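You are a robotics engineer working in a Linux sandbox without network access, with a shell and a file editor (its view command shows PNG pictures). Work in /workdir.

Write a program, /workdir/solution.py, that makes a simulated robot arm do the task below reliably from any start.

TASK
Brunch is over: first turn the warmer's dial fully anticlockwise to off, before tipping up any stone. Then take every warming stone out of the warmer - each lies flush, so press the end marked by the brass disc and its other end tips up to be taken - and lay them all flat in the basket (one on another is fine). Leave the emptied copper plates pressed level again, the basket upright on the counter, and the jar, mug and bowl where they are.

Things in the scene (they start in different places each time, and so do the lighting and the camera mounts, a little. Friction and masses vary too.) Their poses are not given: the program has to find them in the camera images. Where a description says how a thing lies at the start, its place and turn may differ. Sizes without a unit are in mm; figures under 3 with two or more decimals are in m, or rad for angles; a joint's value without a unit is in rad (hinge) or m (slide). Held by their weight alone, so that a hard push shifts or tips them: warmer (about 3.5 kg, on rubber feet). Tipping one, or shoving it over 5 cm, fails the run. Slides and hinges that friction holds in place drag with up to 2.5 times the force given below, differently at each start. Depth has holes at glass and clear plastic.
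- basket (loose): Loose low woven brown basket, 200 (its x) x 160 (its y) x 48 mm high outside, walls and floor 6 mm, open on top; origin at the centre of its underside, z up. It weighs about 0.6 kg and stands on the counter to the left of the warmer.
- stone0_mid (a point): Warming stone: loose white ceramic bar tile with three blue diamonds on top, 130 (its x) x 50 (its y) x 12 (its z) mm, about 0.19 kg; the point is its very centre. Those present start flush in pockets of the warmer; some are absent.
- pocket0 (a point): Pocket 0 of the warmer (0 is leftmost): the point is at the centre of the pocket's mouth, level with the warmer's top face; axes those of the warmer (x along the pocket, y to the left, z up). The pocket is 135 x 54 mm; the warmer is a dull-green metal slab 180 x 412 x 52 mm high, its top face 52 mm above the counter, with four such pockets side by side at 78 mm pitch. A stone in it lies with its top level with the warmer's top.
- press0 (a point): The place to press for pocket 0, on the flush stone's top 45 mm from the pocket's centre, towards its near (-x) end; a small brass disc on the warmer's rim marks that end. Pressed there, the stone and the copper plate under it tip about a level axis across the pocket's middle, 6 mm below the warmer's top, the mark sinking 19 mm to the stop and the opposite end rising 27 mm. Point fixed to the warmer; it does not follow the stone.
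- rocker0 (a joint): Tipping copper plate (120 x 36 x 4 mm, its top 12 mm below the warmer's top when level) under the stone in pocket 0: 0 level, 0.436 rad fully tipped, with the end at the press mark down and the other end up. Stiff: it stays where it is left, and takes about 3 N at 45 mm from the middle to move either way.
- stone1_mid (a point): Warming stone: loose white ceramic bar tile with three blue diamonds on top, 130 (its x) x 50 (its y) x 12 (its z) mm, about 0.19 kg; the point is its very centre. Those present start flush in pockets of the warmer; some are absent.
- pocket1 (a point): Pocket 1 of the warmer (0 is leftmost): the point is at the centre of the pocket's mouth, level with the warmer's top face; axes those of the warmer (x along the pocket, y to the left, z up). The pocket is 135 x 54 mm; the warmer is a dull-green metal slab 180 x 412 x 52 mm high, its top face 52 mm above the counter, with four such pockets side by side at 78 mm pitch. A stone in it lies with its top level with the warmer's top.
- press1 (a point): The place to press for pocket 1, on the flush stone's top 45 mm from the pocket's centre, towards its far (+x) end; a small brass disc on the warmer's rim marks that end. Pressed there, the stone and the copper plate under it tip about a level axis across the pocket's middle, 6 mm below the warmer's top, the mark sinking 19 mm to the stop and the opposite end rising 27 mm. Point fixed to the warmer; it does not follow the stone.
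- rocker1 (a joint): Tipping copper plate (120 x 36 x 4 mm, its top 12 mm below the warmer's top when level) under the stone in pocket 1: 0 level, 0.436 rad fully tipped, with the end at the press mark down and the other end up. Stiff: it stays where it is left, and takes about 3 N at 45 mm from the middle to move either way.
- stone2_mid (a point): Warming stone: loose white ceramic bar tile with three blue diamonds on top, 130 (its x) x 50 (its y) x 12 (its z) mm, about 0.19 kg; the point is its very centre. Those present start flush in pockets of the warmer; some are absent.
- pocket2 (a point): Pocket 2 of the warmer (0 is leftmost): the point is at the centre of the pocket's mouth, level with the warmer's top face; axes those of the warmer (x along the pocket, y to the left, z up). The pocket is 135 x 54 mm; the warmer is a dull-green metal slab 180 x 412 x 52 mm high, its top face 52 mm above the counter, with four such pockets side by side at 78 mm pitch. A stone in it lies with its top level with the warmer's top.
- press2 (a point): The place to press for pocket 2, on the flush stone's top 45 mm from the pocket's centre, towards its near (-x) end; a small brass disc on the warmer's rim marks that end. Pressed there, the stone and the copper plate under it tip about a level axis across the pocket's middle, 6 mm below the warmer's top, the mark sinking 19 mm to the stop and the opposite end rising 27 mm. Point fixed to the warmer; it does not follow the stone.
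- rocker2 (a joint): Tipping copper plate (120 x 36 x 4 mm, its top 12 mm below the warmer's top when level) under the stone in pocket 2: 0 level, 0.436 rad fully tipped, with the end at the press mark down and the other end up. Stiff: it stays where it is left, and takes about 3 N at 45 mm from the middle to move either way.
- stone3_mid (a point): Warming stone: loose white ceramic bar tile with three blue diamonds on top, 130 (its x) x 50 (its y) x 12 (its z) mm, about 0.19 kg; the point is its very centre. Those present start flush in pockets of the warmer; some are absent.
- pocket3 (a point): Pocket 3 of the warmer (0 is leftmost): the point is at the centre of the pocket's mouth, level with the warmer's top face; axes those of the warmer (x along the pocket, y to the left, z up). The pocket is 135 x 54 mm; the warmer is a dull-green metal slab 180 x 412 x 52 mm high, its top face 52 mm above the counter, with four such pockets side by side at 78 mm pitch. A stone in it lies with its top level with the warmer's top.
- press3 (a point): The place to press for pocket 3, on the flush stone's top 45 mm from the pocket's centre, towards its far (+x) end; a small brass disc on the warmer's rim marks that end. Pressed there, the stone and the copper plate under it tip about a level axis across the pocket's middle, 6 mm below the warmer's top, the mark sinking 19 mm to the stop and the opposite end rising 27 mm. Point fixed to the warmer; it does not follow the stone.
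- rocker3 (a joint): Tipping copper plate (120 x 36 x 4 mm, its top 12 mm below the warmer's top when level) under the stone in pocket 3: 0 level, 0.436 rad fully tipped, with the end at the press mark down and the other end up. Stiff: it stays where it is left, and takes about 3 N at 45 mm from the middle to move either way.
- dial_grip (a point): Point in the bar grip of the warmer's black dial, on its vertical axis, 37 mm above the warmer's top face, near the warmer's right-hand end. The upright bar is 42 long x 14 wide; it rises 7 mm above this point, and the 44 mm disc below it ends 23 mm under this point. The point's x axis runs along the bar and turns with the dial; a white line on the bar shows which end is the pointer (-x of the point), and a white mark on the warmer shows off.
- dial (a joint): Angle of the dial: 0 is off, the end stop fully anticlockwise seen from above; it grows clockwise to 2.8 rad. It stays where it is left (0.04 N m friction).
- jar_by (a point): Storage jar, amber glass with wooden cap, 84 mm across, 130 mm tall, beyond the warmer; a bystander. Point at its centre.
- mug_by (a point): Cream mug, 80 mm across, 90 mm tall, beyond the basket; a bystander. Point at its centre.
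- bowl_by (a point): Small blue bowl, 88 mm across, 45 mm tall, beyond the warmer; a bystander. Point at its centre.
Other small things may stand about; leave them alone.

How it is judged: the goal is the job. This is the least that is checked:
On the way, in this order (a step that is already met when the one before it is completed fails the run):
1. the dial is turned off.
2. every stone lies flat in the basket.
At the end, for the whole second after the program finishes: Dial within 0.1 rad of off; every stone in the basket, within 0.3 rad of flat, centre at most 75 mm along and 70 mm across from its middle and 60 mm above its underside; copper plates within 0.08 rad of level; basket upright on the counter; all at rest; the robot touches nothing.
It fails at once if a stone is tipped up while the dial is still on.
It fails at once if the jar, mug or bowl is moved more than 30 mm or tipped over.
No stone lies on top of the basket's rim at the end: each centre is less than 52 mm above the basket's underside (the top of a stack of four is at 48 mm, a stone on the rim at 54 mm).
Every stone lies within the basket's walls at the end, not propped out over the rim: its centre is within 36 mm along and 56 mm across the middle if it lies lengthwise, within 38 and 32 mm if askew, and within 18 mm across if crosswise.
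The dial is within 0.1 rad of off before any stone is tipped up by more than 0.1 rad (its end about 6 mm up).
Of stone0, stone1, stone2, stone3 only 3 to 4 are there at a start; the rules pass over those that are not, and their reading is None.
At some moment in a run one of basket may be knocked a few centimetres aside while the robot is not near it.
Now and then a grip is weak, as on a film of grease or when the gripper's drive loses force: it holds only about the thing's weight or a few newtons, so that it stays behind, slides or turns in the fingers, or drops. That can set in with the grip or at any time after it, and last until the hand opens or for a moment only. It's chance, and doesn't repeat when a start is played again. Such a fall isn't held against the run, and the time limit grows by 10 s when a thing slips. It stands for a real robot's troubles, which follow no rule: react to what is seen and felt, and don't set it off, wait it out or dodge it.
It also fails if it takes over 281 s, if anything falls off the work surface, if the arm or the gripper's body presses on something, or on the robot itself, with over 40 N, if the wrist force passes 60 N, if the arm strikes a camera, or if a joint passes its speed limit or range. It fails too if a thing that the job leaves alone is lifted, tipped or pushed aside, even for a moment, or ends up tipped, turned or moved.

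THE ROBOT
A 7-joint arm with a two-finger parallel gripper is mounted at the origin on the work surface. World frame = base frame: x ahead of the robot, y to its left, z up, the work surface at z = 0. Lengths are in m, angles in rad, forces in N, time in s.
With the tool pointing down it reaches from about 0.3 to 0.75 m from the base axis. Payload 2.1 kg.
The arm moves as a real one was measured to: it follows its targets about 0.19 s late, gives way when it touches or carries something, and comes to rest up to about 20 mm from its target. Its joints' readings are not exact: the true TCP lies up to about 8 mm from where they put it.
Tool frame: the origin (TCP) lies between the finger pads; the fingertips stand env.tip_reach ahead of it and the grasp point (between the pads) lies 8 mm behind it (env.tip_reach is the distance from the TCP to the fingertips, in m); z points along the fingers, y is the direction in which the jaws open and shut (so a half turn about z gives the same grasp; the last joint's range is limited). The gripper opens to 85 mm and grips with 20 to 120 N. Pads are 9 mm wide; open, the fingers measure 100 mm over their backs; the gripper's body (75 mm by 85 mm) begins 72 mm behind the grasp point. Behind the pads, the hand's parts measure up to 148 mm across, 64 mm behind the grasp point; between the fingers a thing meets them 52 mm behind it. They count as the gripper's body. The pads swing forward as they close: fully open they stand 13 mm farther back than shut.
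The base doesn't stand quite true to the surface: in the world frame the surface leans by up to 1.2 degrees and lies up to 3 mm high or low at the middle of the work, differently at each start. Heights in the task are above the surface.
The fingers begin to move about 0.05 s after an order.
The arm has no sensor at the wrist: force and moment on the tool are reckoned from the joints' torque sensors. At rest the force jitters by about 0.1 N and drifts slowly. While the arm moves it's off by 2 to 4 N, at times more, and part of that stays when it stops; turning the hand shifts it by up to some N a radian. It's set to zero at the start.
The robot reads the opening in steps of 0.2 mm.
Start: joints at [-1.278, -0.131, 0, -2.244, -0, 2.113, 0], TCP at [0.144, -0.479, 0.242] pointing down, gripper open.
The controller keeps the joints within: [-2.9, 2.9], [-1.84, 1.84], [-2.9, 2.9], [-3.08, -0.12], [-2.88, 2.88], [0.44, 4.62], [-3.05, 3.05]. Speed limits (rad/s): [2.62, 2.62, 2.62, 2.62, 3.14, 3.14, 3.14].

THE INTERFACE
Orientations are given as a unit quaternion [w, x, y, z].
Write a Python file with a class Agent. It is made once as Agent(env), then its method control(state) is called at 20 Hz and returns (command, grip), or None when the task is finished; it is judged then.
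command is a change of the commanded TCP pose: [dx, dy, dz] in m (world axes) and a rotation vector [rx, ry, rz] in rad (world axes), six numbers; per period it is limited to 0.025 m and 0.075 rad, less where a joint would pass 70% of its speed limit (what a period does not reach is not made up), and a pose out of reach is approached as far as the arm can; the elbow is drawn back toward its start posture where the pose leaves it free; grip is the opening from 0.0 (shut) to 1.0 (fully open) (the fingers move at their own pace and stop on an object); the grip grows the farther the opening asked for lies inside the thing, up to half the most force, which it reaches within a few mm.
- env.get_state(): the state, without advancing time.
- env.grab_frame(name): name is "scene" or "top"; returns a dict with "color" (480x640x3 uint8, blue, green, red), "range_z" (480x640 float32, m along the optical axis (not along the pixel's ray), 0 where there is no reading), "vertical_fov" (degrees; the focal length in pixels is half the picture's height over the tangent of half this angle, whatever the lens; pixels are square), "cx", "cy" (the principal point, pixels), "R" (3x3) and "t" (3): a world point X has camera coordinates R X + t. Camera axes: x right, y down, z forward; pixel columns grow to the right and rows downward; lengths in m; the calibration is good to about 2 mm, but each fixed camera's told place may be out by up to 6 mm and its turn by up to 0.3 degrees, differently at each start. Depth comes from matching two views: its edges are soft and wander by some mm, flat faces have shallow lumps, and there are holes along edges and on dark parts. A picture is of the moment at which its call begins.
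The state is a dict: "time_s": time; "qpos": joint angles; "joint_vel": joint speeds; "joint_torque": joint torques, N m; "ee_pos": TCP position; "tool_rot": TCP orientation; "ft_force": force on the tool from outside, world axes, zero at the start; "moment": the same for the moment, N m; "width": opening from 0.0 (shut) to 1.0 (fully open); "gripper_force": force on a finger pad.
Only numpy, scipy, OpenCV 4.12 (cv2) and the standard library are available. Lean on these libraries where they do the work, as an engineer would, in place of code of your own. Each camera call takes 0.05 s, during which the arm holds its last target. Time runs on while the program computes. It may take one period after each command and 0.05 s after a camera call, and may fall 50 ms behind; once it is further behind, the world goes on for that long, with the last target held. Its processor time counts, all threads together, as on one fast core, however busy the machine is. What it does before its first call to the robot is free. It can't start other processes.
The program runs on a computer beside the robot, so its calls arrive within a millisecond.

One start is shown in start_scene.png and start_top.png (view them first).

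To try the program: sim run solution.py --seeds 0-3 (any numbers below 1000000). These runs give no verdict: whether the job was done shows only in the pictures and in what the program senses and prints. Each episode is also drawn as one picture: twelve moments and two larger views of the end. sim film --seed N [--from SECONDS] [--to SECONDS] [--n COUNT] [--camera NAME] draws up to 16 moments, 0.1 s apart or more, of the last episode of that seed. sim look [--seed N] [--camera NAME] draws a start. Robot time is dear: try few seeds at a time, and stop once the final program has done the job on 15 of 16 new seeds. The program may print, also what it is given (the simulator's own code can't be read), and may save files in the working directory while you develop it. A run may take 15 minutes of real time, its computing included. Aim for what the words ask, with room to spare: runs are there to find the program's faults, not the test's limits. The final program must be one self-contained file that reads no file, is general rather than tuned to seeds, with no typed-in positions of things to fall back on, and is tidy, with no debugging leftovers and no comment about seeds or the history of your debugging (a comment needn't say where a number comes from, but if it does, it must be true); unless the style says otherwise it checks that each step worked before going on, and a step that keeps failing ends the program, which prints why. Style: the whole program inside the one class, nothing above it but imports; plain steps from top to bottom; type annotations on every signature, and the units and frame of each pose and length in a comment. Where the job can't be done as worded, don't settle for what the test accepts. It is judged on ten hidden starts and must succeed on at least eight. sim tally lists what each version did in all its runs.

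View /workdir/start_scene.png

View /workdir/start_top.png

```bash
cd /workdir; ls -la; sim --help; sim run --help; sim film --help; sim look --help; nproc; python3 -V
```

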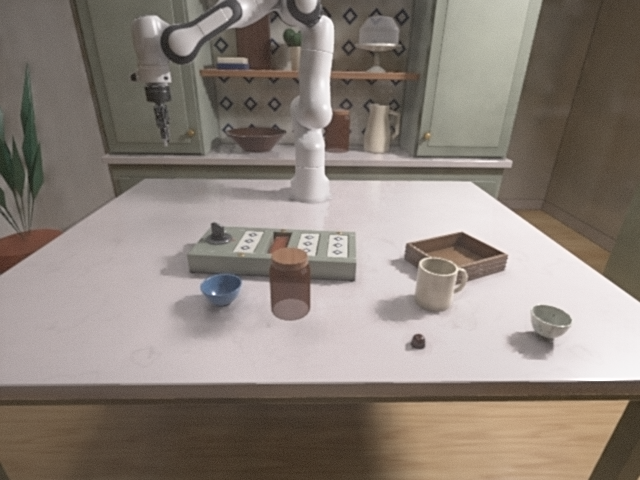

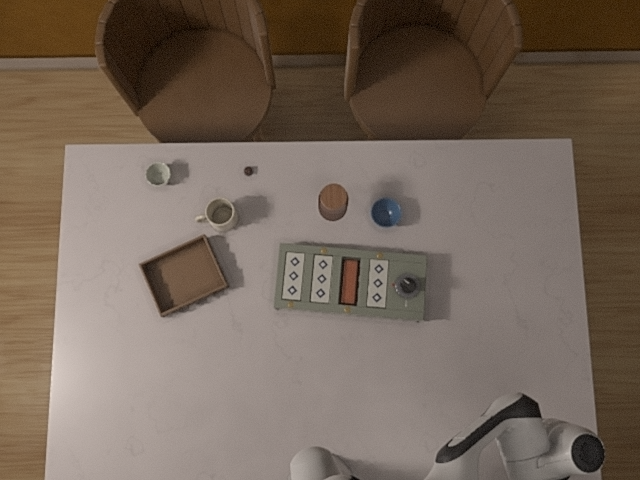

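```text
total 816
drwxr-xr-x  3 agent agent   4096 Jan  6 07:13 .
drwxr-xr-x 23 root  root    4096 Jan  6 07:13 ..
drwxr-xr-x  2 agent agent   4096 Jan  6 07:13 pics
-rw-r--r--  1 agent agent 413277 Jan  1  1970 start_scene.png
-rw-r--r--  1 agent agent 408961 Jan  1  1970 start_top.png
usage: sim [-h] {run,look,film,tally} ...

positional arguments:
  {run,look,film,tally}

options:
  -h, --help            show this help message and exit
usage: sim run [-h] [--seeds SEEDS] [--film] program

positional arguments:
  program

options:
  -h, --help     show this help message and exit
  --seeds SEEDS
  --film
usage: sim film [-h] [--seed SEED] [--from START] [--to STOP] [--n N]
                [--camera CAMERA]

options:
  -h, --help       show this help message and exit
  --seed SEED
  --from START
  --to STOP
  --n N
  --camera CAMERA
usage: sim look [-h] [--seed SEED] [--camera CAMERA]

options:
  -h, --help       show this help message and exit
  --seed SEED
  --camera CAMERA
4
Python 3.13.15
```

```bash
cd /workdir; mkdir -p dev; cat > dev/grab.py <<'E'
import numpy as np, pickle, time, os, glob
class Agent:
    def __init__(s, env):
        s.env=env
        print([a for a in dir(env) if not a.startswith('_')], env.tip_reach)
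    def control(s, st):
        fr={n:[s.env.grab_frame(n) for _ in range(4)] for n in ('top','scene')}
        k=len(glob.glob('/workdir/dev/f_*.pkl'))
        tag=int(abs(fr['top'][0]['t'][0])*1e7)
        pickle.dump((st,fr),open(f'/workdir/dev/f_{tag}.pkl','wb'))
        print(tag, st)
        for n in fr: print(n,{k:v for k,v in fr[n][0].items() if k not in('color','range_z')})
        return None
E
time sim run dev/grab.py --seeds 0-7; ls pics dev; python3 -c "import cv2,scipy,matplotlib"
```

```text
seed 0: ran (1.7 s)
  peaks (forces smoothed over 0.04 s; joint_speed as a share of its limit): {'wrist_N': 0.04, 'joint_speed': 0.0}
  printed:
    ['MotionError', 'get_state', 'grab_frame', 'tip_reach'] 0.011
    202126 {'time_s': 0.0, 'qpos': array([-1.27801005e+00, -1.27293471e-01,  1.93388525e-05, -2.24855499e+00,
           -2.15372437e-07,  2.11204155e+00,  1.91314493e-05]), 'joint_vel': array([-8.15446266e-04,  2.88360811e-04, -3.22502655e-04, -7.90521403e-05,
            1.16786398e-04,  1.15077486e-03,  6.82147069e-04]), 'joint_torque': array([-9.14149428e-02, -2.71967085e+01, -2.06636175e-01,  2.42881579e+01,
            6.89994978e-01,  2.73162243e+00,  2.31174216e-02]), 'ee_pos': array([ 0.14359581, -0.47631869,  0.23814057]), 'tool_rot': array([-0.00274824,  0.80268107, -0.59639068, -0.00370121]), 'ft_force': array([0., 0., 0.]), 'moment': array([-0.00345562, -0.00223522, -0.0051978 ]), 'gripper_force': 0.0, 'width': 1.0008196721311475}
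    top {'vertical_fov': 40.77313981982432, 'cx': 315.81547264259655, 'cy': 241.92131426852745, 'R': array([[-0.00729338, -0.99991607, -0.01070772],
           [-0.9815115 ,  0.00920643, -0.19118162],
           [ 0.19126415,  0.00911539, -0.98149627]]), 't': array([0.02021269, 0.62917343, 1.70259848])}
    scene {'vertical_fov': 66.5385601762939, 'cx': 320.88853347861357, 'cy': 240.2524130638621, 'R': array([[ 0.01392874,  0.99974657,  0.01768586],
           [ 0.48852999,  0.00862857, -0.87250444],
           [-0.87243592,  0.02079296, -0.488286  ]]), 't': array([-0.03905633, -0.23259208,  1.43349654])}
seed 1: ran (1.7 s)
  peaks (forces smoothed over 0.04 s; joint_speed as a share of its limit): {'wrist_N': 0.07, 'joint_speed': 0.0}
  printed:
    ['MotionError', 'get_state', 'grab_frame', 'tip_reach'] 0.011
    461058 {'time_s': 0.0, 'qpos': array([-1.27799785e+00, -1.27306966e-01,  2.25191529e-06, -2.24858120e+00,
            3.42829619e-06,  2.11206479e+00, -5.17405844e-06]), 'joint_vel': array([-0.00049382, -0.00035337,  0.00069409,  0.00036553,  0.00037058,
            0.00051448,  0.00064979]), 'joint_torque': array([ 4.20243499e-01, -2.73618009e+01,  3.71848738e-01,  2.42522694e+01,
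            7.13351873e-01,  2.72263091e+00,  2.27054221e-02]), 'ee_pos': array([ 0.14359358, -0.47631623,  0.23813732]), 'tool_rot': array([-0.00274728,  0.80268636, -0.5963836 , -0.00369538]), 'ft_force': array([0., 0., 0.]), 'moment': array([ 0.00512924, -0.01173546,  0.00347205]), 'gripper_force': 0.0, 'width': 1.0008196721311475}
    top {'vertical_fov': 40.77313981982432, 'cx': 315.81547264259655, 'cy': 241.92131426852745, 'R': array([[-0.01989324, -0.99979072, -0.00477211],
           [-0.98340505,  0.02042765, -0.18026984],
           [ 0.18032959,  0.00110676, -0.98360562]]), 't': array([0.04610581, 0.62552103, 1.73077739])}
    scene {'vertical_fov': 66.5385601762939, 'cx': 320.88853347861357, 'cy': 240.2524130638621, 'R': array([[ 0.05352801,  0.99854378,  0.00671302],
           [ 0.44343412, -0.01774624, -0.89613127],
           [-0.89470718,  0.0509449 , -0.44373831]]), 't': array([-0.07245275, -0.21142355,  1.42755606])}
seed 2: ran (1.7 s)
  peaks (forces smoothed over 0.04 s; joint_speed as a share of its limit): {'wrist_N': 0.06, 'joint_speed': 0.0}
  printed:
    ['MotionError', 'get_state', 'grab_frame', 'tip_reach'] 0.011
    72257 {'time_s': 0.0, 'qpos': array([-1.27798141e+00, -1.27276264e-01,  1.03115530e-05, -2.24855323e+00,
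           -9.80712210e-06,  2.11208615e+00,  3.09971693e-06]), 'joint_vel': array([ 4.03475304e-04, -4.42441307e-07,  1.09356244e-04, -2.60878628e-04,
            4.67820615e-04, -2.49714293e-04,  8.90680227e-05]), 'joint_torque': array([-2.11892739e-01, -2.71541706e+01, -3.59672643e-01,  2.42990597e+01,
            6.93279557e-01,  2.73621343e+00,  3.24965400e-03]), 'ee_pos': array([ 0.1436069 , -0.47632784,  0.23813661]), 'tool_rot': array([-0.00273671,  0.80269326, -0.59637439, -0.00369162]), 'ft_force': array([0., 0., 0.]), 'moment': array([ 0.00129178,  0.0067393 , -0.00367048]), 'gripper_force': 0.0, 'width': 1.0008196721311475}
    top {'vertical_fov': 40.77313981982432, 'cx': 315.81547264259655, 'cy': 241.92131426852745, 'R': array([[ 0.01433154, -0.99988221,  0.00549377],
           [-0.97997772, -0.01513706, -0.19853094],
           [ 0.19859071, -0.00253852, -0.98007922]]), 't': array([0.00722576, 0.63376755, 1.72221897])}
    scene {'vertical_fov': 66.5385601762939, 'cx': 320.88853347861357, 'cy': 240.2524130638621, 'R': array([[ 0.00128797,  0.99997705, -0.00665147],
           [ 0.48241728, -0.00644762, -0.8759178 ],
           [-0.87594059, -0.00208063, -0.48241451]]), 't': array([-0.01482189, -0.2434687 ,  1.44389129])}
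seed 3: ran (1.7 s)
  peaks (forces smoothed over 0.04 s; joint_speed as a share of its limit): {'wrist_N': 0.06, 'joint_speed': 0.0}
  printed:
    ['MotionError', 'get_state', 'grab_frame', 'tip_reach'] 0.011
    254090 {'time_s': 0.0, 'qpos': array([-1.27799337e+00, -1.27326522e-01,  2.23996736e-05, -2.24858504e+00,
            1.98870949e-05,  2.11206173e+00,  6.80054448e-06]), 'joint_vel': array([-2.31546537e-05,  2.85511498e-04,  1.96425366e-04, -1.27454503e-03,
            1.35394551e-04, -7.75624278e-04,  4.11700935e-04]), 'joint_torque': array([ -0.53834347, -27.47319782,  -0.73430502,  24.17878398,
             0.68050037,   2.72104152,   0.02809347]), 'ee_pos': array([ 0.14360799, -0.47631123,  0.23814504]), 'tool_rot': array([-0.00274806,  0.80268756, -0.59638204, -0.00368691]), 'ft_force': array([0., 0., 0.]), 'moment': array([-0.00341373, -0.0047457 , -0.007257  ]), 'gripper_force': 0.0, 'width': 1.0008196721311475}
    top {'vertical_fov': 40.77313981982432, 'cx': 315.81547264259655, 'cy': 241.92131426852745, 'R': array([[ 0.02316084, -0.99970838, -0.00683575],
           [-0.9807653 , -0.02139536, -0.19401462],
           [ 0.19381179,  0.0111978 , -0.98097482]]), 't': array([0.02540902, 0.60838468, 1.72175449])}
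    scene {'vertical_fov': 66.5385601762939, 'cx': 320.88853347861357, 'cy': 240.2524130638621, 'R': array([[ 1.71555952e-02,  9.99852514e-01, -7.96748453e-04],
           [ 4.99347427e-01, -9.25823270e-03, -8.66352372e-01],
           [-8.66231974e-01,  1.44649363e-02, -4.99432611e-01]]), 't': array([-0.02786289, -0.25685205,  1.43694798])}
seed 4: ran (1.7 s)
  peaks (forces smoothed over 0.04 s; joint_speed as a share of its limit): {'wrist_N': 0.06, 'joint_speed': 0.0}
  printed:
    ['MotionError', 'get_state', 'grab_frame', 'tip_reach'] 0.011
    85525 {'time_s': 0.0, 'qpos': array([-1.27799505e+00, -1.27320536e-01,  6.75489965e-06, -2.24857098e+00,
            5.76735246e-06,  2.11205709e+00, -1.95880245e-05]), 'joint_vel': array([-3.45526250e-04,  2.41637532e-04, -8.97512911e-05,  4.43055400e-04,
            4.57997378e-04, -2.33090413e-04, -5.85946441e-04]), 'joint_torque': array([ 3.23221595e-01, -2.74934995e+01,  2.35285277e-01,  2.42049571e+01,
            6.89582182e-01,  2.73349458e+00, -1.06151880e-03]), 'ee_pos': array([ 0.14359841, -0.47631827,  0.23814807]), 'tool_rot': array([-0.00274307,  0.80269249, -0.59637541, -0.00368848]), 'ft_force': array([0., 0., 0.]), 'moment': array([ 0.01347928, -0.00968138,  0.0144752 ]), 'gripper_force': 0.0, 'width': 1.0008196721311475}
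    top {'vertical_fov': 40.77313981982432, 'cx': 315.81547264259655, 'cy': 241.92131426852745, 'R': array([[ 0.0669537 , -0.99773649,  0.00625345],
           [-0.98032367, -0.06694908, -0.18569688],
           [ 0.18569521,  0.00630269, -0.98258718]]), 't': array([-0.0085526 ,  0.63004931,  1.73350586])}
    scene {'vertical_fov': 66.5385601762939, 'cx': 320.88853347861357, 'cy': 240.2524130638621, 'R': array([[ 0.02128929,  0.99969503, -0.01251465],
           [ 0.44596992, -0.02069891, -0.89480857],
           [-0.89479472,  0.01346869, -0.44627458]]), 't': array([-0.05782984, -0.19156282,  1.45252211])}
seed 5: ran (1.7 s)
  peaks (forces smoothed over 0.04 s; joint_speed as a share of its limit): {'wrist_N': 0.04, 'joint_speed': 0.0}
  printed:
    ['MotionError', 'get_state', 'grab_frame', 'tip_reach'] 0.011
    280596 {'time_s': 0.0, 'qpos': array([-1.27799230e+00, -1.27272864e-01,  3.56107569e-06, -2.24856341e+00,
            8.12310689e-06,  2.11205808e+00, -2.31388233e-05]), 'joint_vel': array([-3.75988032e-04, -4.91297159e-04, -8.58896441e-05, -1.14961986e-04,
            3.51445992e-04, -1.18161015e-03, -9.97320742e-04]), 'joint_torque': array([ -0.12763397, -27.05896766,  -0.26250125,  24.30740793,
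             0.68434643,   2.74039916,   0.03036215]), 'ee_pos': array([ 0.14359839, -0.47631716,  0.23812789]), 'tool_rot': array([-0.00275571,  0.80269299, -0.59637459, -0.00370345]), 'ft_force': array([0., 0., 0.]), 'moment': array([-0.00113915,  0.00304916,  0.00488783]), 'gripper_force': 0.0, 'width': 1.0008196721311475}
    top {'vertical_fov': 40.77313981982432, 'cx': 315.81547264259655, 'cy': 241.92131426852745, 'R': array([[-0.01601545, -0.99984488, -0.00732948],
           [-0.98189575,  0.01711085, -0.1886477 ],
           [ 0.18874385,  0.00417551, -0.98201748]]), 't': array([0.02805965, 0.61884223, 1.71424305])}
    scene {'vertical_fov': 66.5385601762939, 'cx': 320.88853347861357, 'cy': 240.2524130638621, 'R': array([[ 0.01418916,  0.99924793,  0.03608673],
           [ 0.47139922,  0.02514282, -0.88156146],
           [-0.88180579,  0.02951987, -0.47068794]]), 't': array([-0.03309816, -0.22336923,  1.43497456])}
seed 6: ran (1.7 s)
  peaks (forces smoothed over 0.04 s; joint_speed as a share of its limit): {'wrist_N': 0.05, 'joint_speed': 0.0}
  printed:
    ['MotionError', 'get_state', 'grab_frame', 'tip_reach'] 0.011
    31709 {'time_s': 0.0, 'qpos': array([-1.27801131e+00, -1.27307892e-01,  3.13202973e-06, -2.24856854e+00,
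           -1.39396151e-05,  2.11207598e+00, -2.12853817e-06]), 'joint_vel': array([ 1.66699351e-04, -5.95854488e-04, -4.84217212e-04, -3.64475970e-04,
           -2.49575145e-05, -3.74011295e-04,  8.74350846e-05]), 'joint_torque': array([ 3.43092481e-01, -2.72657102e+01,  2.55365282e-01,  2.42641304e+01,
            6.81429153e-01,  2.73434946e+00,  9.75194764e-03]), 'ee_pos': array([ 0.14358672, -0.4763273 ,  0.2381445 ]), 'tool_rot': array([-0.0027339 ,  0.80268443, -0.59638629, -0.00368988]), 'ft_force': array([0., 0., 0.]), 'moment': array([0.00593013, 0.00215804, 0.00275043]), 'gripper_force': 0.0, 'width': 1.0008196721311475}
    top {'vertical_fov': 40.77313981982432, 'cx': 315.81547264259655, 'cy': 241.92131426852745, 'R': array([[ 1.26265482e-02, -9.99919914e-01,  8.57291241e-04],
           [-9.85763375e-01, -1.25915361e-02, -1.67666400e-01],
           [ 1.67663767e-01,  1.27196158e-03, -9.85843417e-01]]), 't': array([0.00317099, 0.63559135, 1.72796858])}
    scene {'vertical_fov': 66.5385601762939, 'cx': 320.88853347861357, 'cy': 240.2524130638621, 'R': array([[ 0.03581957,  0.9993429 ,  0.00554348],
           [ 0.46821356, -0.01188116, -0.88353546],
           [-0.88288902,  0.03424339, -0.46833147]]), 't': array([-0.06114516, -0.21907963,  1.43668383])}
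seed 7: ran (1.7 s)
  peaks (forces smoothed over 0.04 s; joint_speed as a share of its limit): {'wrist_N': 0.08, 'joint_speed': 0.0}
  printed:
    ['MotionError', 'get_state', 'grab_frame', 'tip_reach'] 0.011
    212819 {'time_s': 0.0, 'qpos': array([-1.27800685e+00, -1.27274049e-01,  5.75224165e-07, -2.24857758e+00,
            5.97901219e-06,  2.11205905e+00, -2.73936645e-06]), 'joint_vel': array([-1.36046317e-04,  6.83273938e-04,  6.36460816e-04, -2.22814927e-04,
            5.50064761e-05,  3.59374811e-04,  4.47431514e-05]), 'joint_torque': array([-3.39993862e-01, -2.71500863e+01, -5.56449879e-01,  2.43223057e+01,
            6.79991512e-01,  2.71655881e+00,  2.46431745e-02]), 'ee_pos': array([ 0.14358807, -0.47631449,  0.2381221 ]), 'tool_rot': array([-0.0027587 ,  0.802682  , -0.59638934, -0.00370871]), 'ft_force': array([0., 0., 0.]), 'moment': array([-0.00723875,  0.00484768,  0.01313267]), 'gripper_force': 0.0, 'width': 1.0008196721311475}
    top {'vertical_fov': 40.77313981982432, 'cx': 315.81547264259655, 'cy': 241.92131426852745, 'R': array([[ 0.02948536, -0.99934151, -0.02114616],
           [-0.977201  , -0.02436917, -0.21091311],
           [ 0.21025891,  0.0268829 , -0.97727606]]), 't': array([0.02128192, 0.62582281, 1.69796031])}
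    scene {'vertical_fov': 66.5385601762939, 'cx': 320.88853347861357, 'cy': 240.2524130638621, 'R': array([[ 0.03545113,  0.99934395, -0.00740844],
           [ 0.46899233, -0.02318241, -0.88289794],
           [-0.88249046,  0.02782522, -0.46950649]]), 't': array([-0.0367078 , -0.22559267,  1.41355173])}
8 run
dev:
f_202126.pkl
f_212819.pkl
f_254090.pkl
f_280596.pkl
f_31709.pkl
f_461058.pkl
f_72257.pkl
f_85525.pkl
grab.py

pics:

real	0m19.159s
user	0m0.027s
sys	0m0.004s
Traceback (most recent call last):
  File "<string>", line 1, in <module>
    import cv2,scipy,matplotlib
ModuleNotFoundError: No module named 'matplotlib'
```

```bash
cd /workdir/dev; i=0; for t in 202126 461058 72257 254090 85525 280596 31709 212819; do mv f_$t.pkl s$i.pkl; i=$((i+1)); done
cat > v1.py <<'E'
import pickle,cv2,numpy as np
def cloud(f):
    F=240/np.tan(np.radians(f['vertical_fov'])/2)
    u,v=np.meshgrid(np.arange(640),np.arange(480)); z=f['range_z']
    return (np.dstack([(u-f['cx'])/F*z,(v-f['cy'])/F*z,z])-f['t'])@f['R']
if __name__=='__main__':
    ims=[];hs=[]
    for i in range(8):
        st,fr=pickle.load(open(f's{i}.pkl','rb'))
        f=fr['top'][0]
        ims.append(cv2.resize(f['color'][140:380,90:490],None,fx=2,fy=2,interpolation=cv2.INTER_CUBIC))
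        P=cloud(f); h=cv2.applyColorMap(np.clip((P[...,2]+.02)/.12*255,0,255).astype('u1'),cv2.COLORMAP_TURBO); h[f['range_z']==0]=0
        hs.append(cv2.resize(h[140:380,90:490],None,fx=2,fy=2,interpolation=0))
    cv2.imwrite('a.png',np.vstack([np.hstack(ims[i:i+2]) for i in range(0,8,2)]))
    cv2.imwrite('b.png',np.vstack([np.hstack(hs[i:i+2]) for i in range(0,8,2)]))
E
python3 v1.py
```

View /workdir/dev/a.png

View /workdir/dev/b.png

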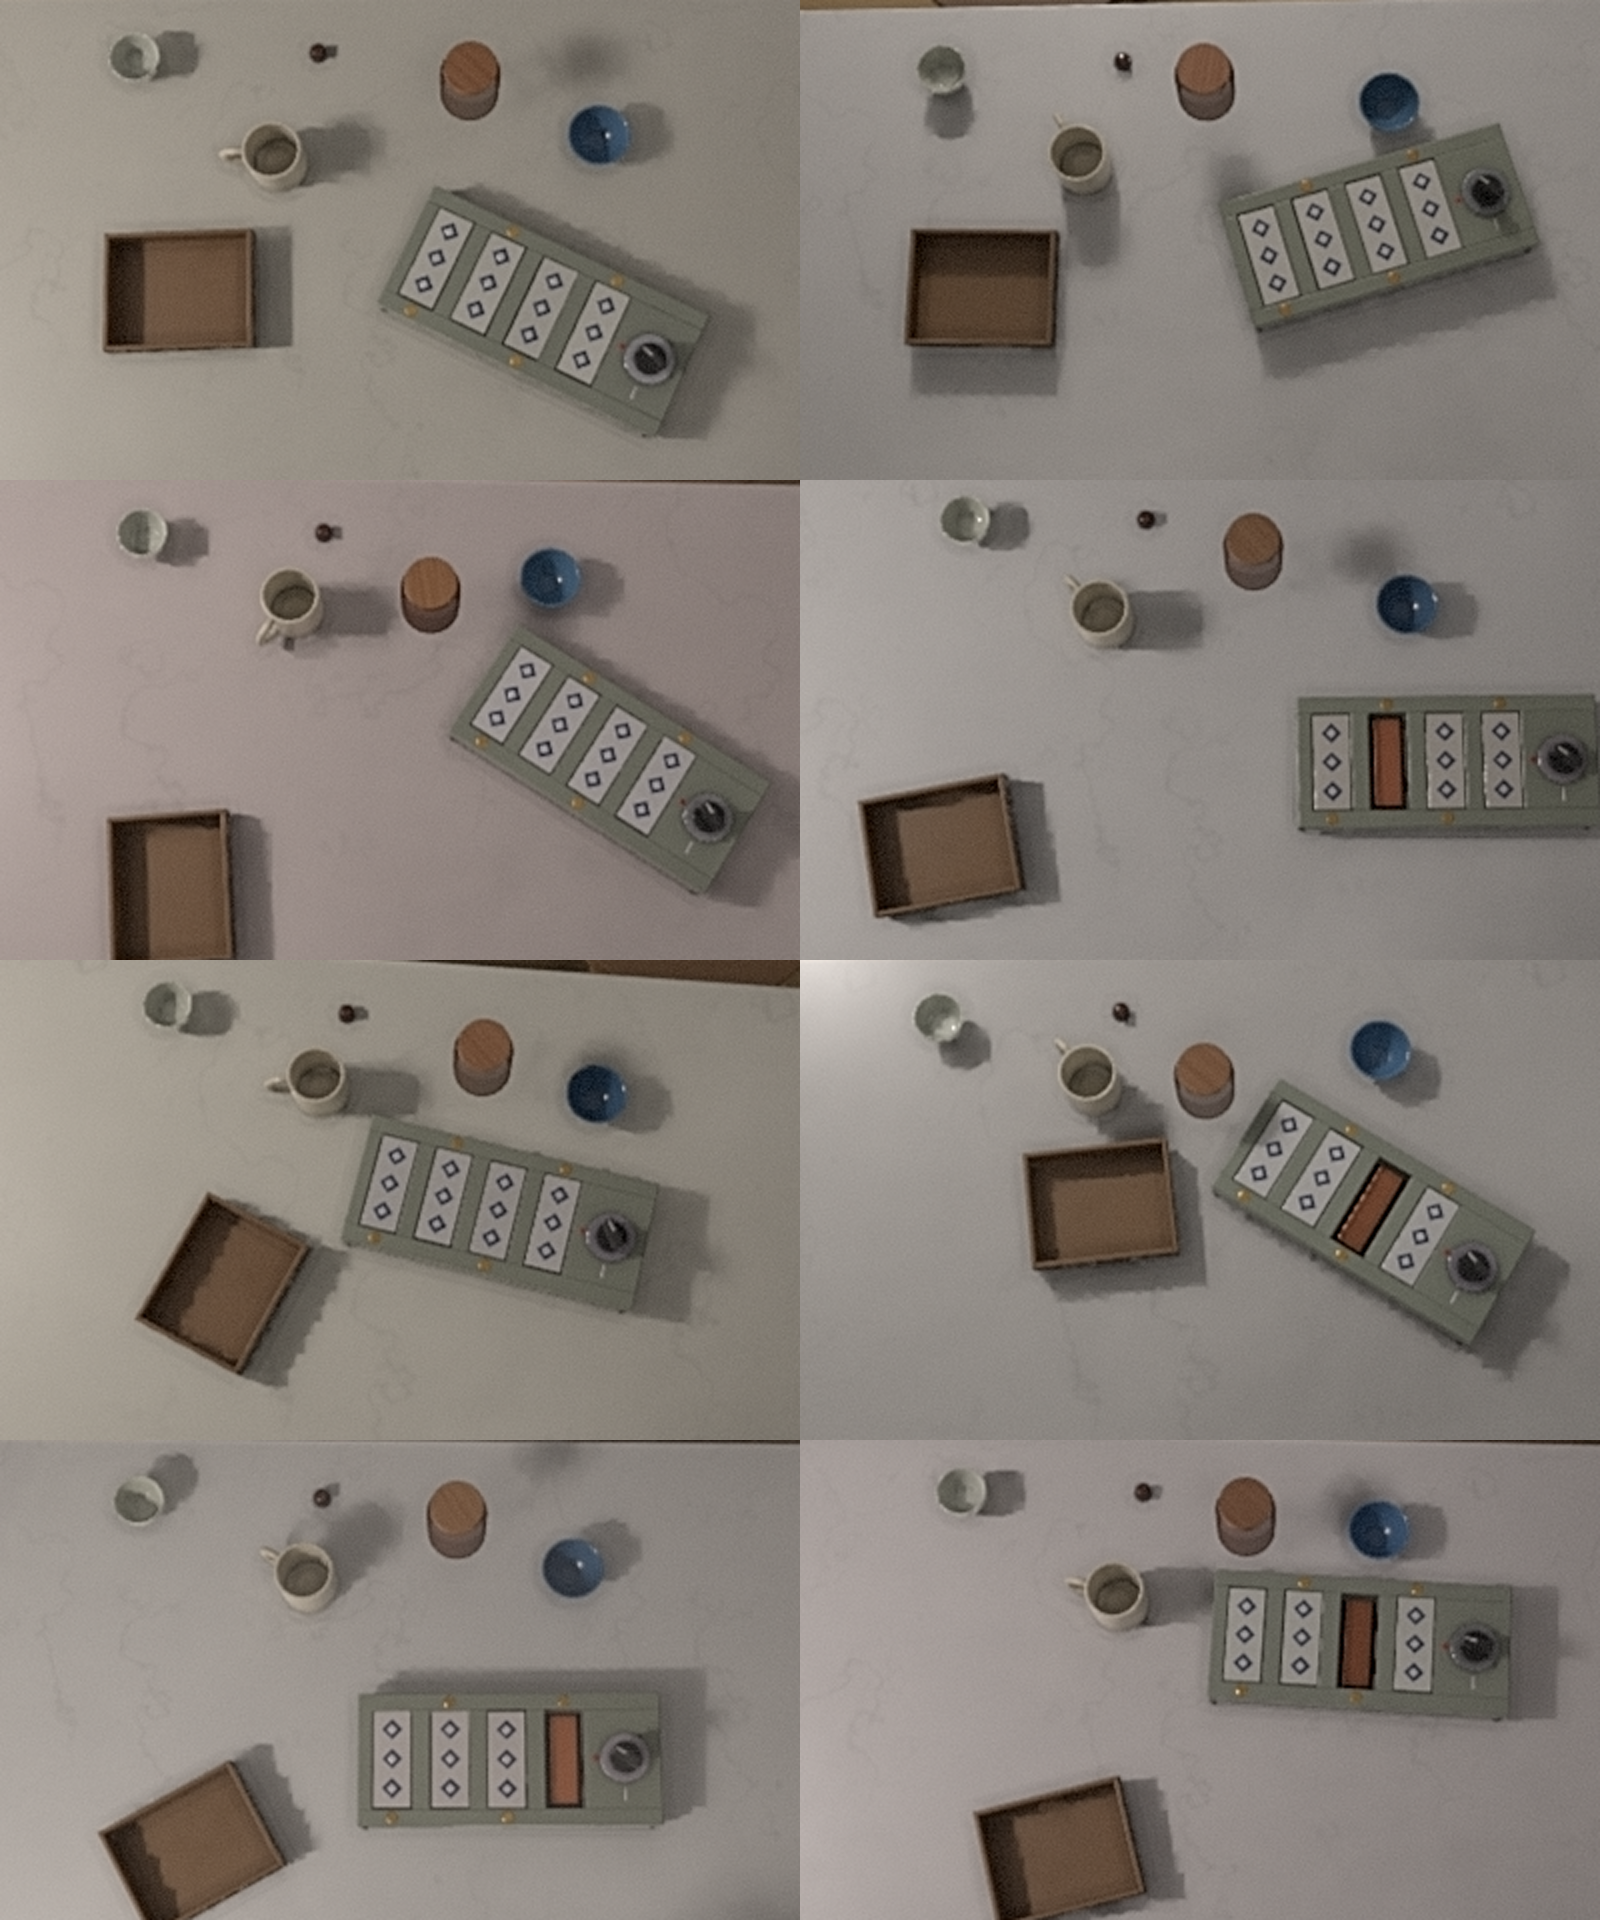

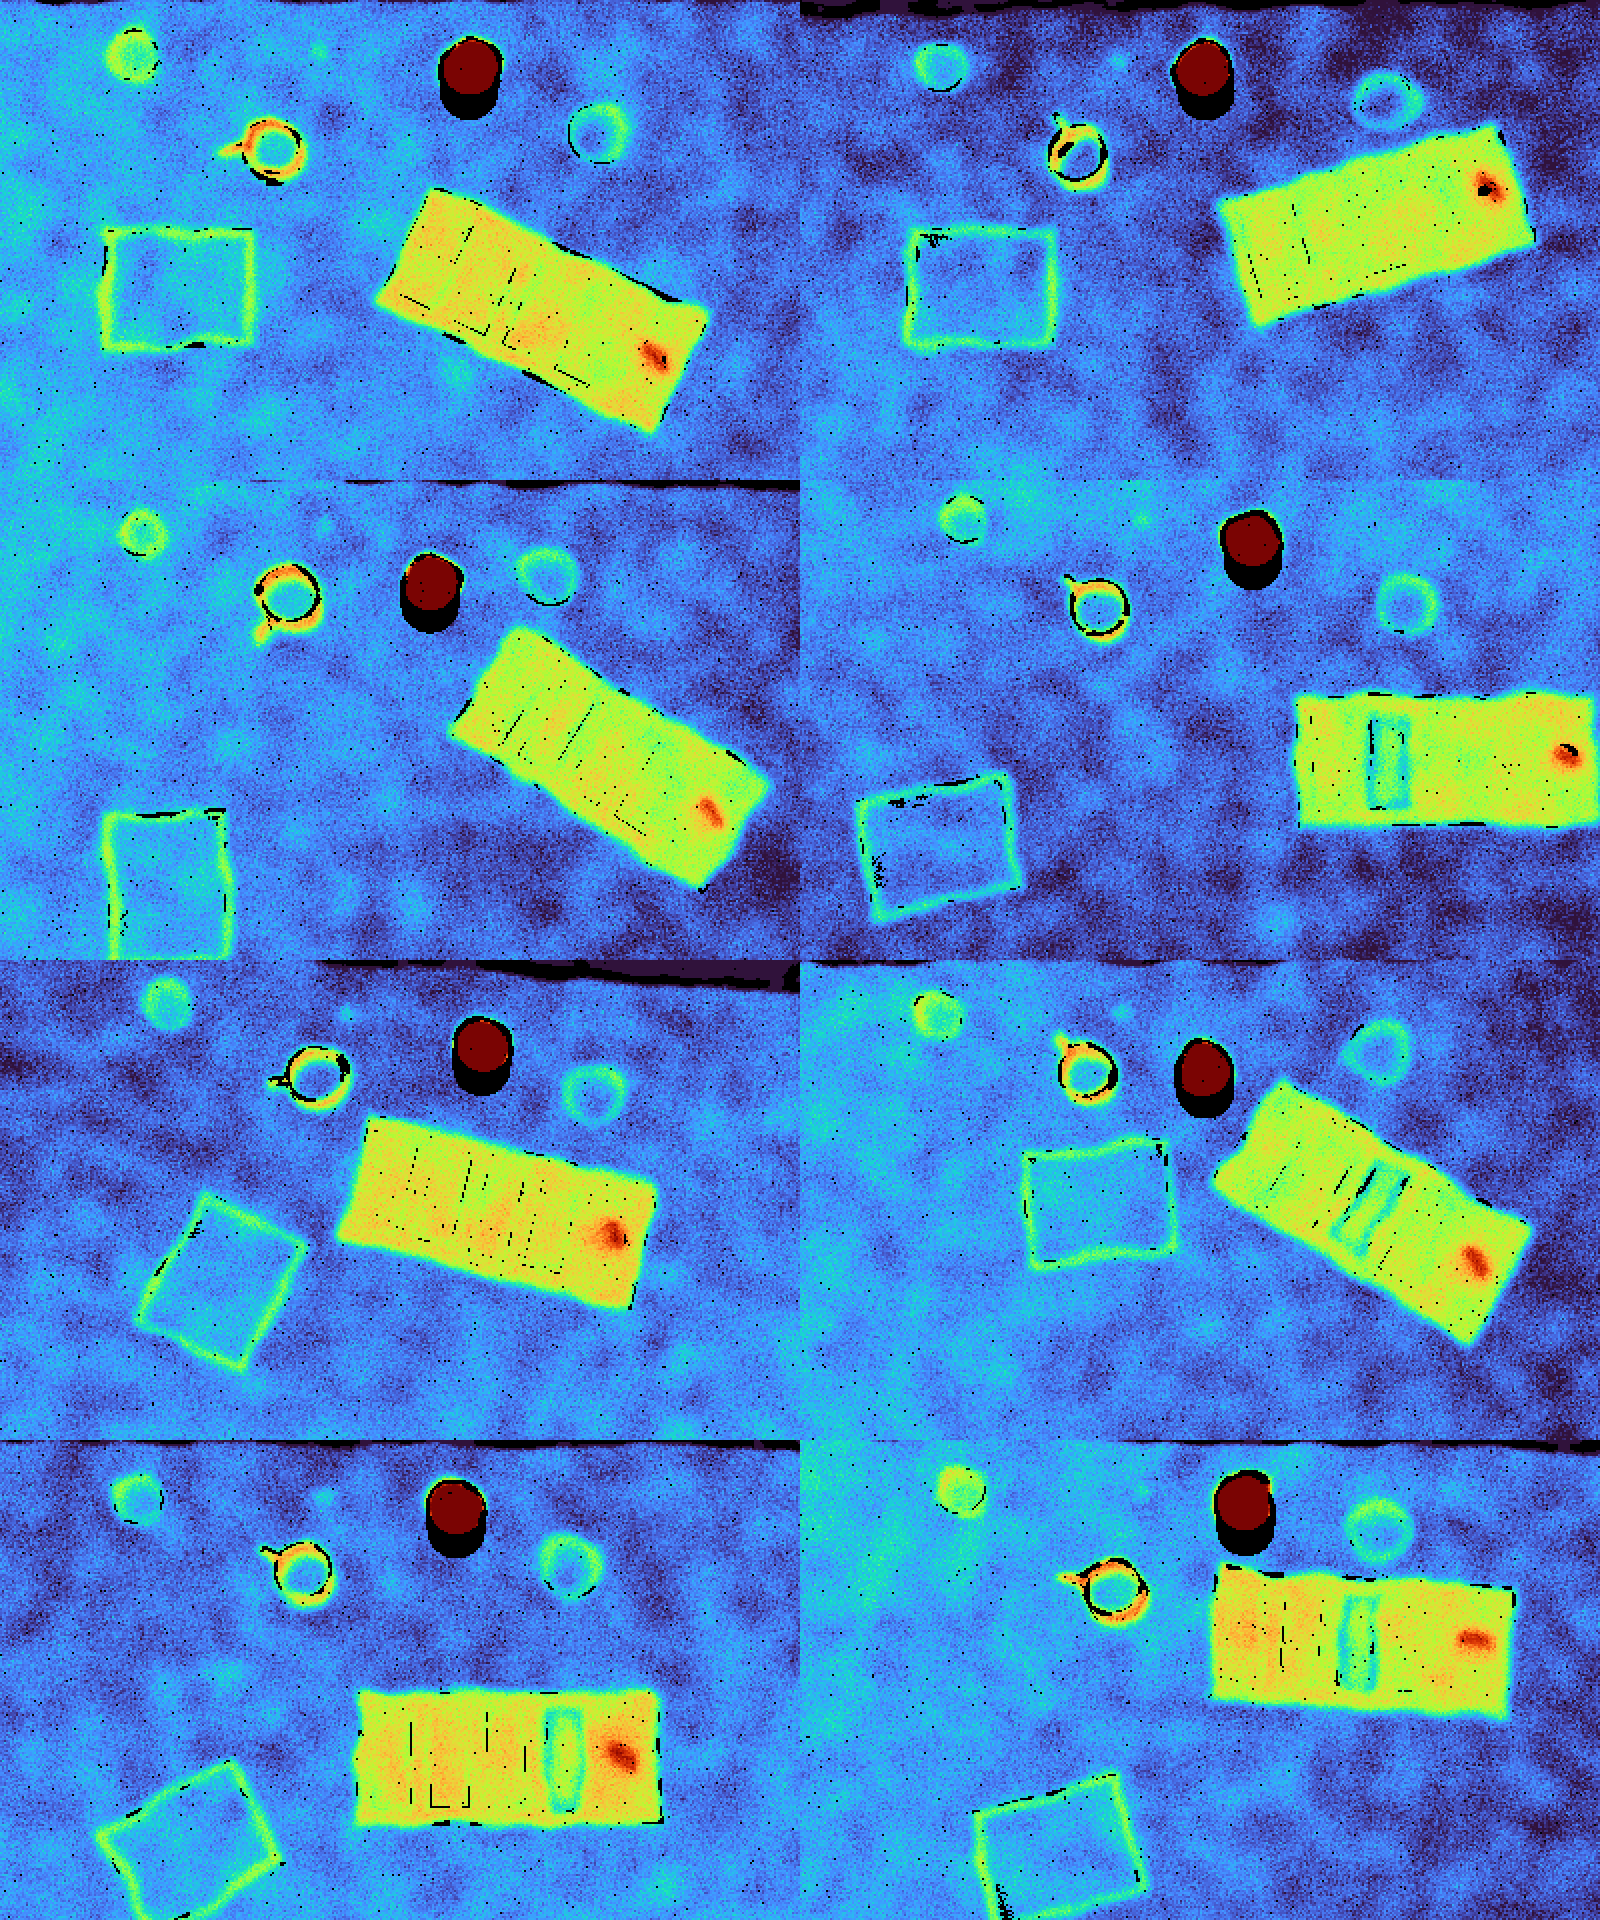

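```bash
cd /workdir/dev; cat > v2.py <<'E'
import pickle,cv2,numpy as np
from v1 import cloud
def proj(f,X):
    F=240/np.tan(np.radians(f['vertical_fov'])/2)
    c=X@f['R'].T+f['t']; return c[...,:2]/c[...,2:]*F+[f['cx'],f['cy']]
ims=[];sc=[]
for i in range(8):
    st,fr=pickle.load(open(f's{i}.pkl','rb'))
    out=[]
    for n in('top','scene'):
        f=dict(fr[n][0]); f['color']=np.mean([g['color'] for g in fr[n]],0).astype('f4')
        P=cloud(f); ok=(f['range_z']>0)&(P[...,0]>.2)&(P[...,0]<.9)&(abs(P[...,1])<.6)
        m=ok&(abs(P[...,2])<.03)
        for _ in range(4):
            A=np.c_[P[m][:,:2]-[.55,0],np.ones(m.sum())]; c=np.linalg.lstsq(A,P[m][:,2],rcond=None)[0]
            H=P[...,2]-((P[...,:2]-[.55,0])@c[:2]+c[2]); m=ok&(abs(H)<.012)
        d=[g['range_z'] for g in fr[n]]
        print(i,n,c.round(4),H[m].std().round(4),(d[0]-d[1])[m&(d[1]>0)].std().round(4), (-f['R'].T@f['t']).round(3))
        if n=='top':
            k=cv2.morphologyEx((ok&(abs(H-.052)<.02)).astype('u1'),cv2.MORPH_OPEN,np.ones((5,5)))
            N,L,S,_=cv2.connectedComponentsWithStats(k); j=1+S[1:,4].argmax()
            (cx,cy),(w,h),a=cv2.minAreaRect(P[L==j][:,:2].astype('f4'))
            if w>h:a+=90
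            a=np.radians((a+90)%180-90); print('   warmer',round(cx,3),round(cy,3),np.degrees(a).round(1), np.median(H[L==j]))
        X,Y=np.meshgrid(np.arange(.12,-.12,-.0006),np.arange(.24,-.24,-.0006),indexing='ij')
        x=cx+X*np.cos(a)-Y*np.sin(a); y=cy+X*np.sin(a)+Y*np.cos(a)
        uv=proj(f,np.dstack([x,y,.052+(x-.55)*c[0]+y*c[1]+c[2]])).astype('f4')
        out.append(np.clip(cv2.remap(f['color'],uv,None,cv2.INTER_CUBIC)*1.4,0,255))
    ims.append(np.hstack(out))
cv2.imwrite('a.png',np.vstack(ims[:4]));cv2.imwrite('b.png',np.vstack(ims[4:]))
E
python3 v2.py
```

View /workdir/dev/a.png

```text
0 top [-0.0006  0.0133  0.0008] 0.0052 0.0068 [ 2.920e-01 -1.000e-03  1.792e+00]
   warmer 0.488 -0.106 -25.9 0.04988063189233839
0 scene [-0.0052  0.0155  0.0109] 0.0022 0.0032 [1.365 0.011 0.498]
1 top [-0.016   0.006  -0.0054] 0.0054 0.007 [0.304 0.031 1.815]
   warmer 0.603 -0.141 15.2 0.05082365553474855
1 scene [-0.0157  0.0024 -0.0014] 0.0022 0.0033 [ 1.375 -0.004  0.444]
2 top [ 0.0084  0.0161 -0.0021] 0.0054 0.0069 [0.279 0.021 1.814]
   warmer 0.54 -0.202 -31.3 0.04932270675210515
2 scene [ 0.0028  0.0193 -0.0067] 0.0022 0.0035 [1.382 0.016 0.483]
3 top [ 0.0211  0.0033 -0.0043] 0.0053 0.007 [0.262 0.019 1.807]
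   warmer 0.512 -0.231 2.6 0.05010351208015587
3 scene [ 0.0205  0.0044 -0.005 ] 0.0022 0.0032 [1.373 0.005 0.495]
4 top [-0.0125 -0.0036 -0.0011] 0.0053 0.007 [0.296 0.023 1.82 ]
   warmer 0.573 -0.034 -10.4 0.05103290756360903
4 scene [-0.0159 -0.0021  0.0072] 0.0022 0.0032 [1.386 0.034 0.476]
5 top [ 0.0012  0.0183 -0.0028] 0.0053 0.0069 [0.285 0.01  1.8  ]
   warmer 0.56 -0.147 -32.4 0.04889363830649405
5 scene [-0.0028  0.016   0.0019] 0.0022 0.0034 [ 1.371 -0.004  0.48 ]
6 top [-0.0144  0.     -0.0003] 0.0053 0.0069 [0.337 0.009 1.81 ]
   warmer 0.482 -0.065 0.5 0.050152465406708785
6 scene [-0.0137  0.0039  0.0027] 0.0022 0.0033 [1.373 0.009 0.48 ]
7 top [ 0.0126  0.0162 -0.001 ] 0.0052 0.0069 [ 0.254 -0.009  1.792]
   warmer 0.64 -0.112 -1.2 0.05117669570123331
7 scene [0.0062 0.0178 0.0017] 0.0021 0.0033 [ 1.355 -0.008  0.464]
[ WARN:0@1.767] global loadsave.cpp:1063 imwrite_ Unsupported depth image for selected encoder is fallbacked to CV_8U.
```

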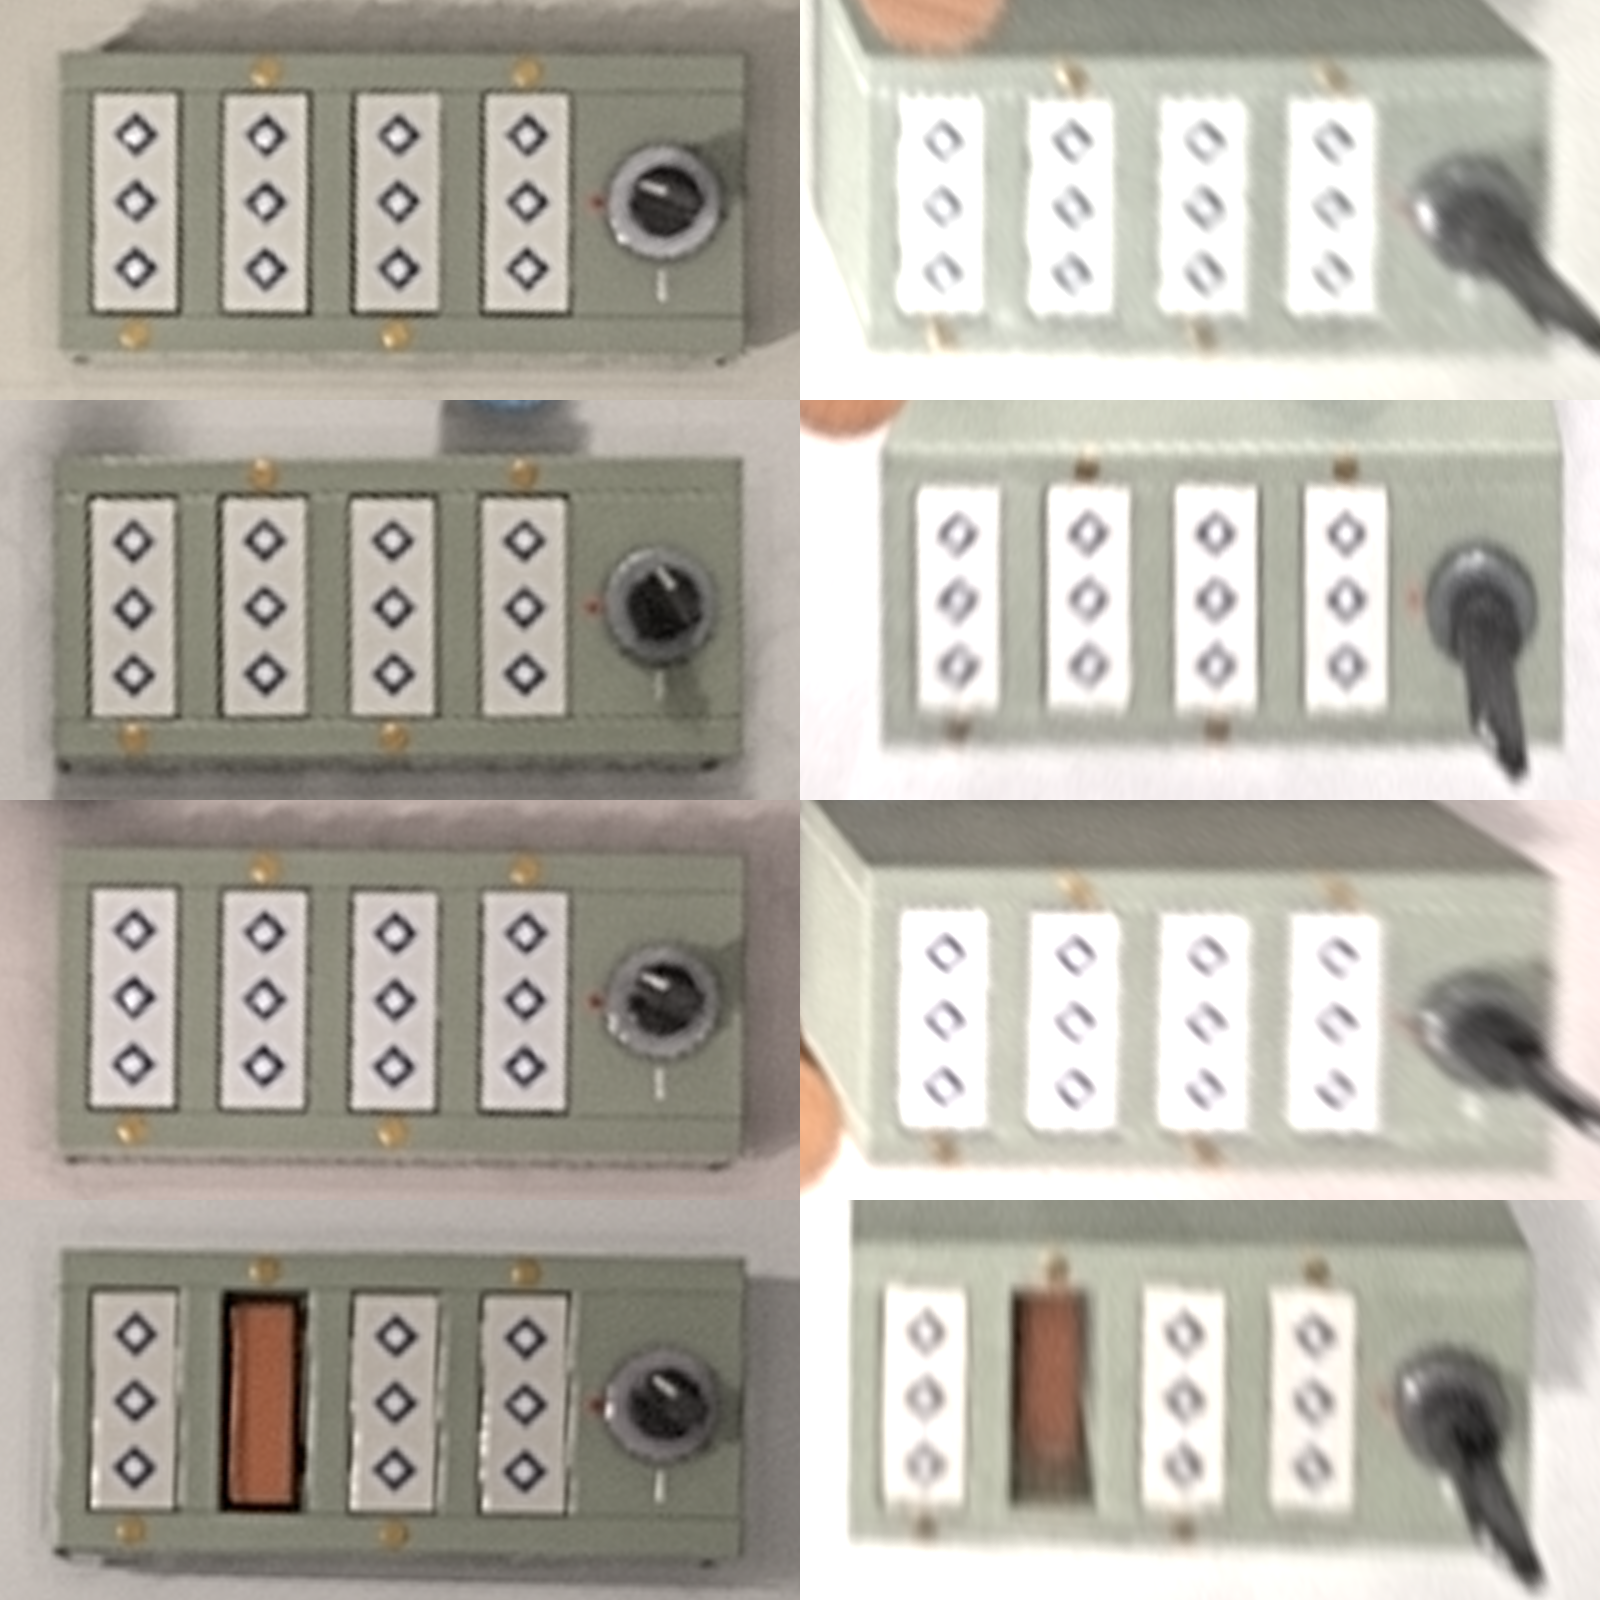

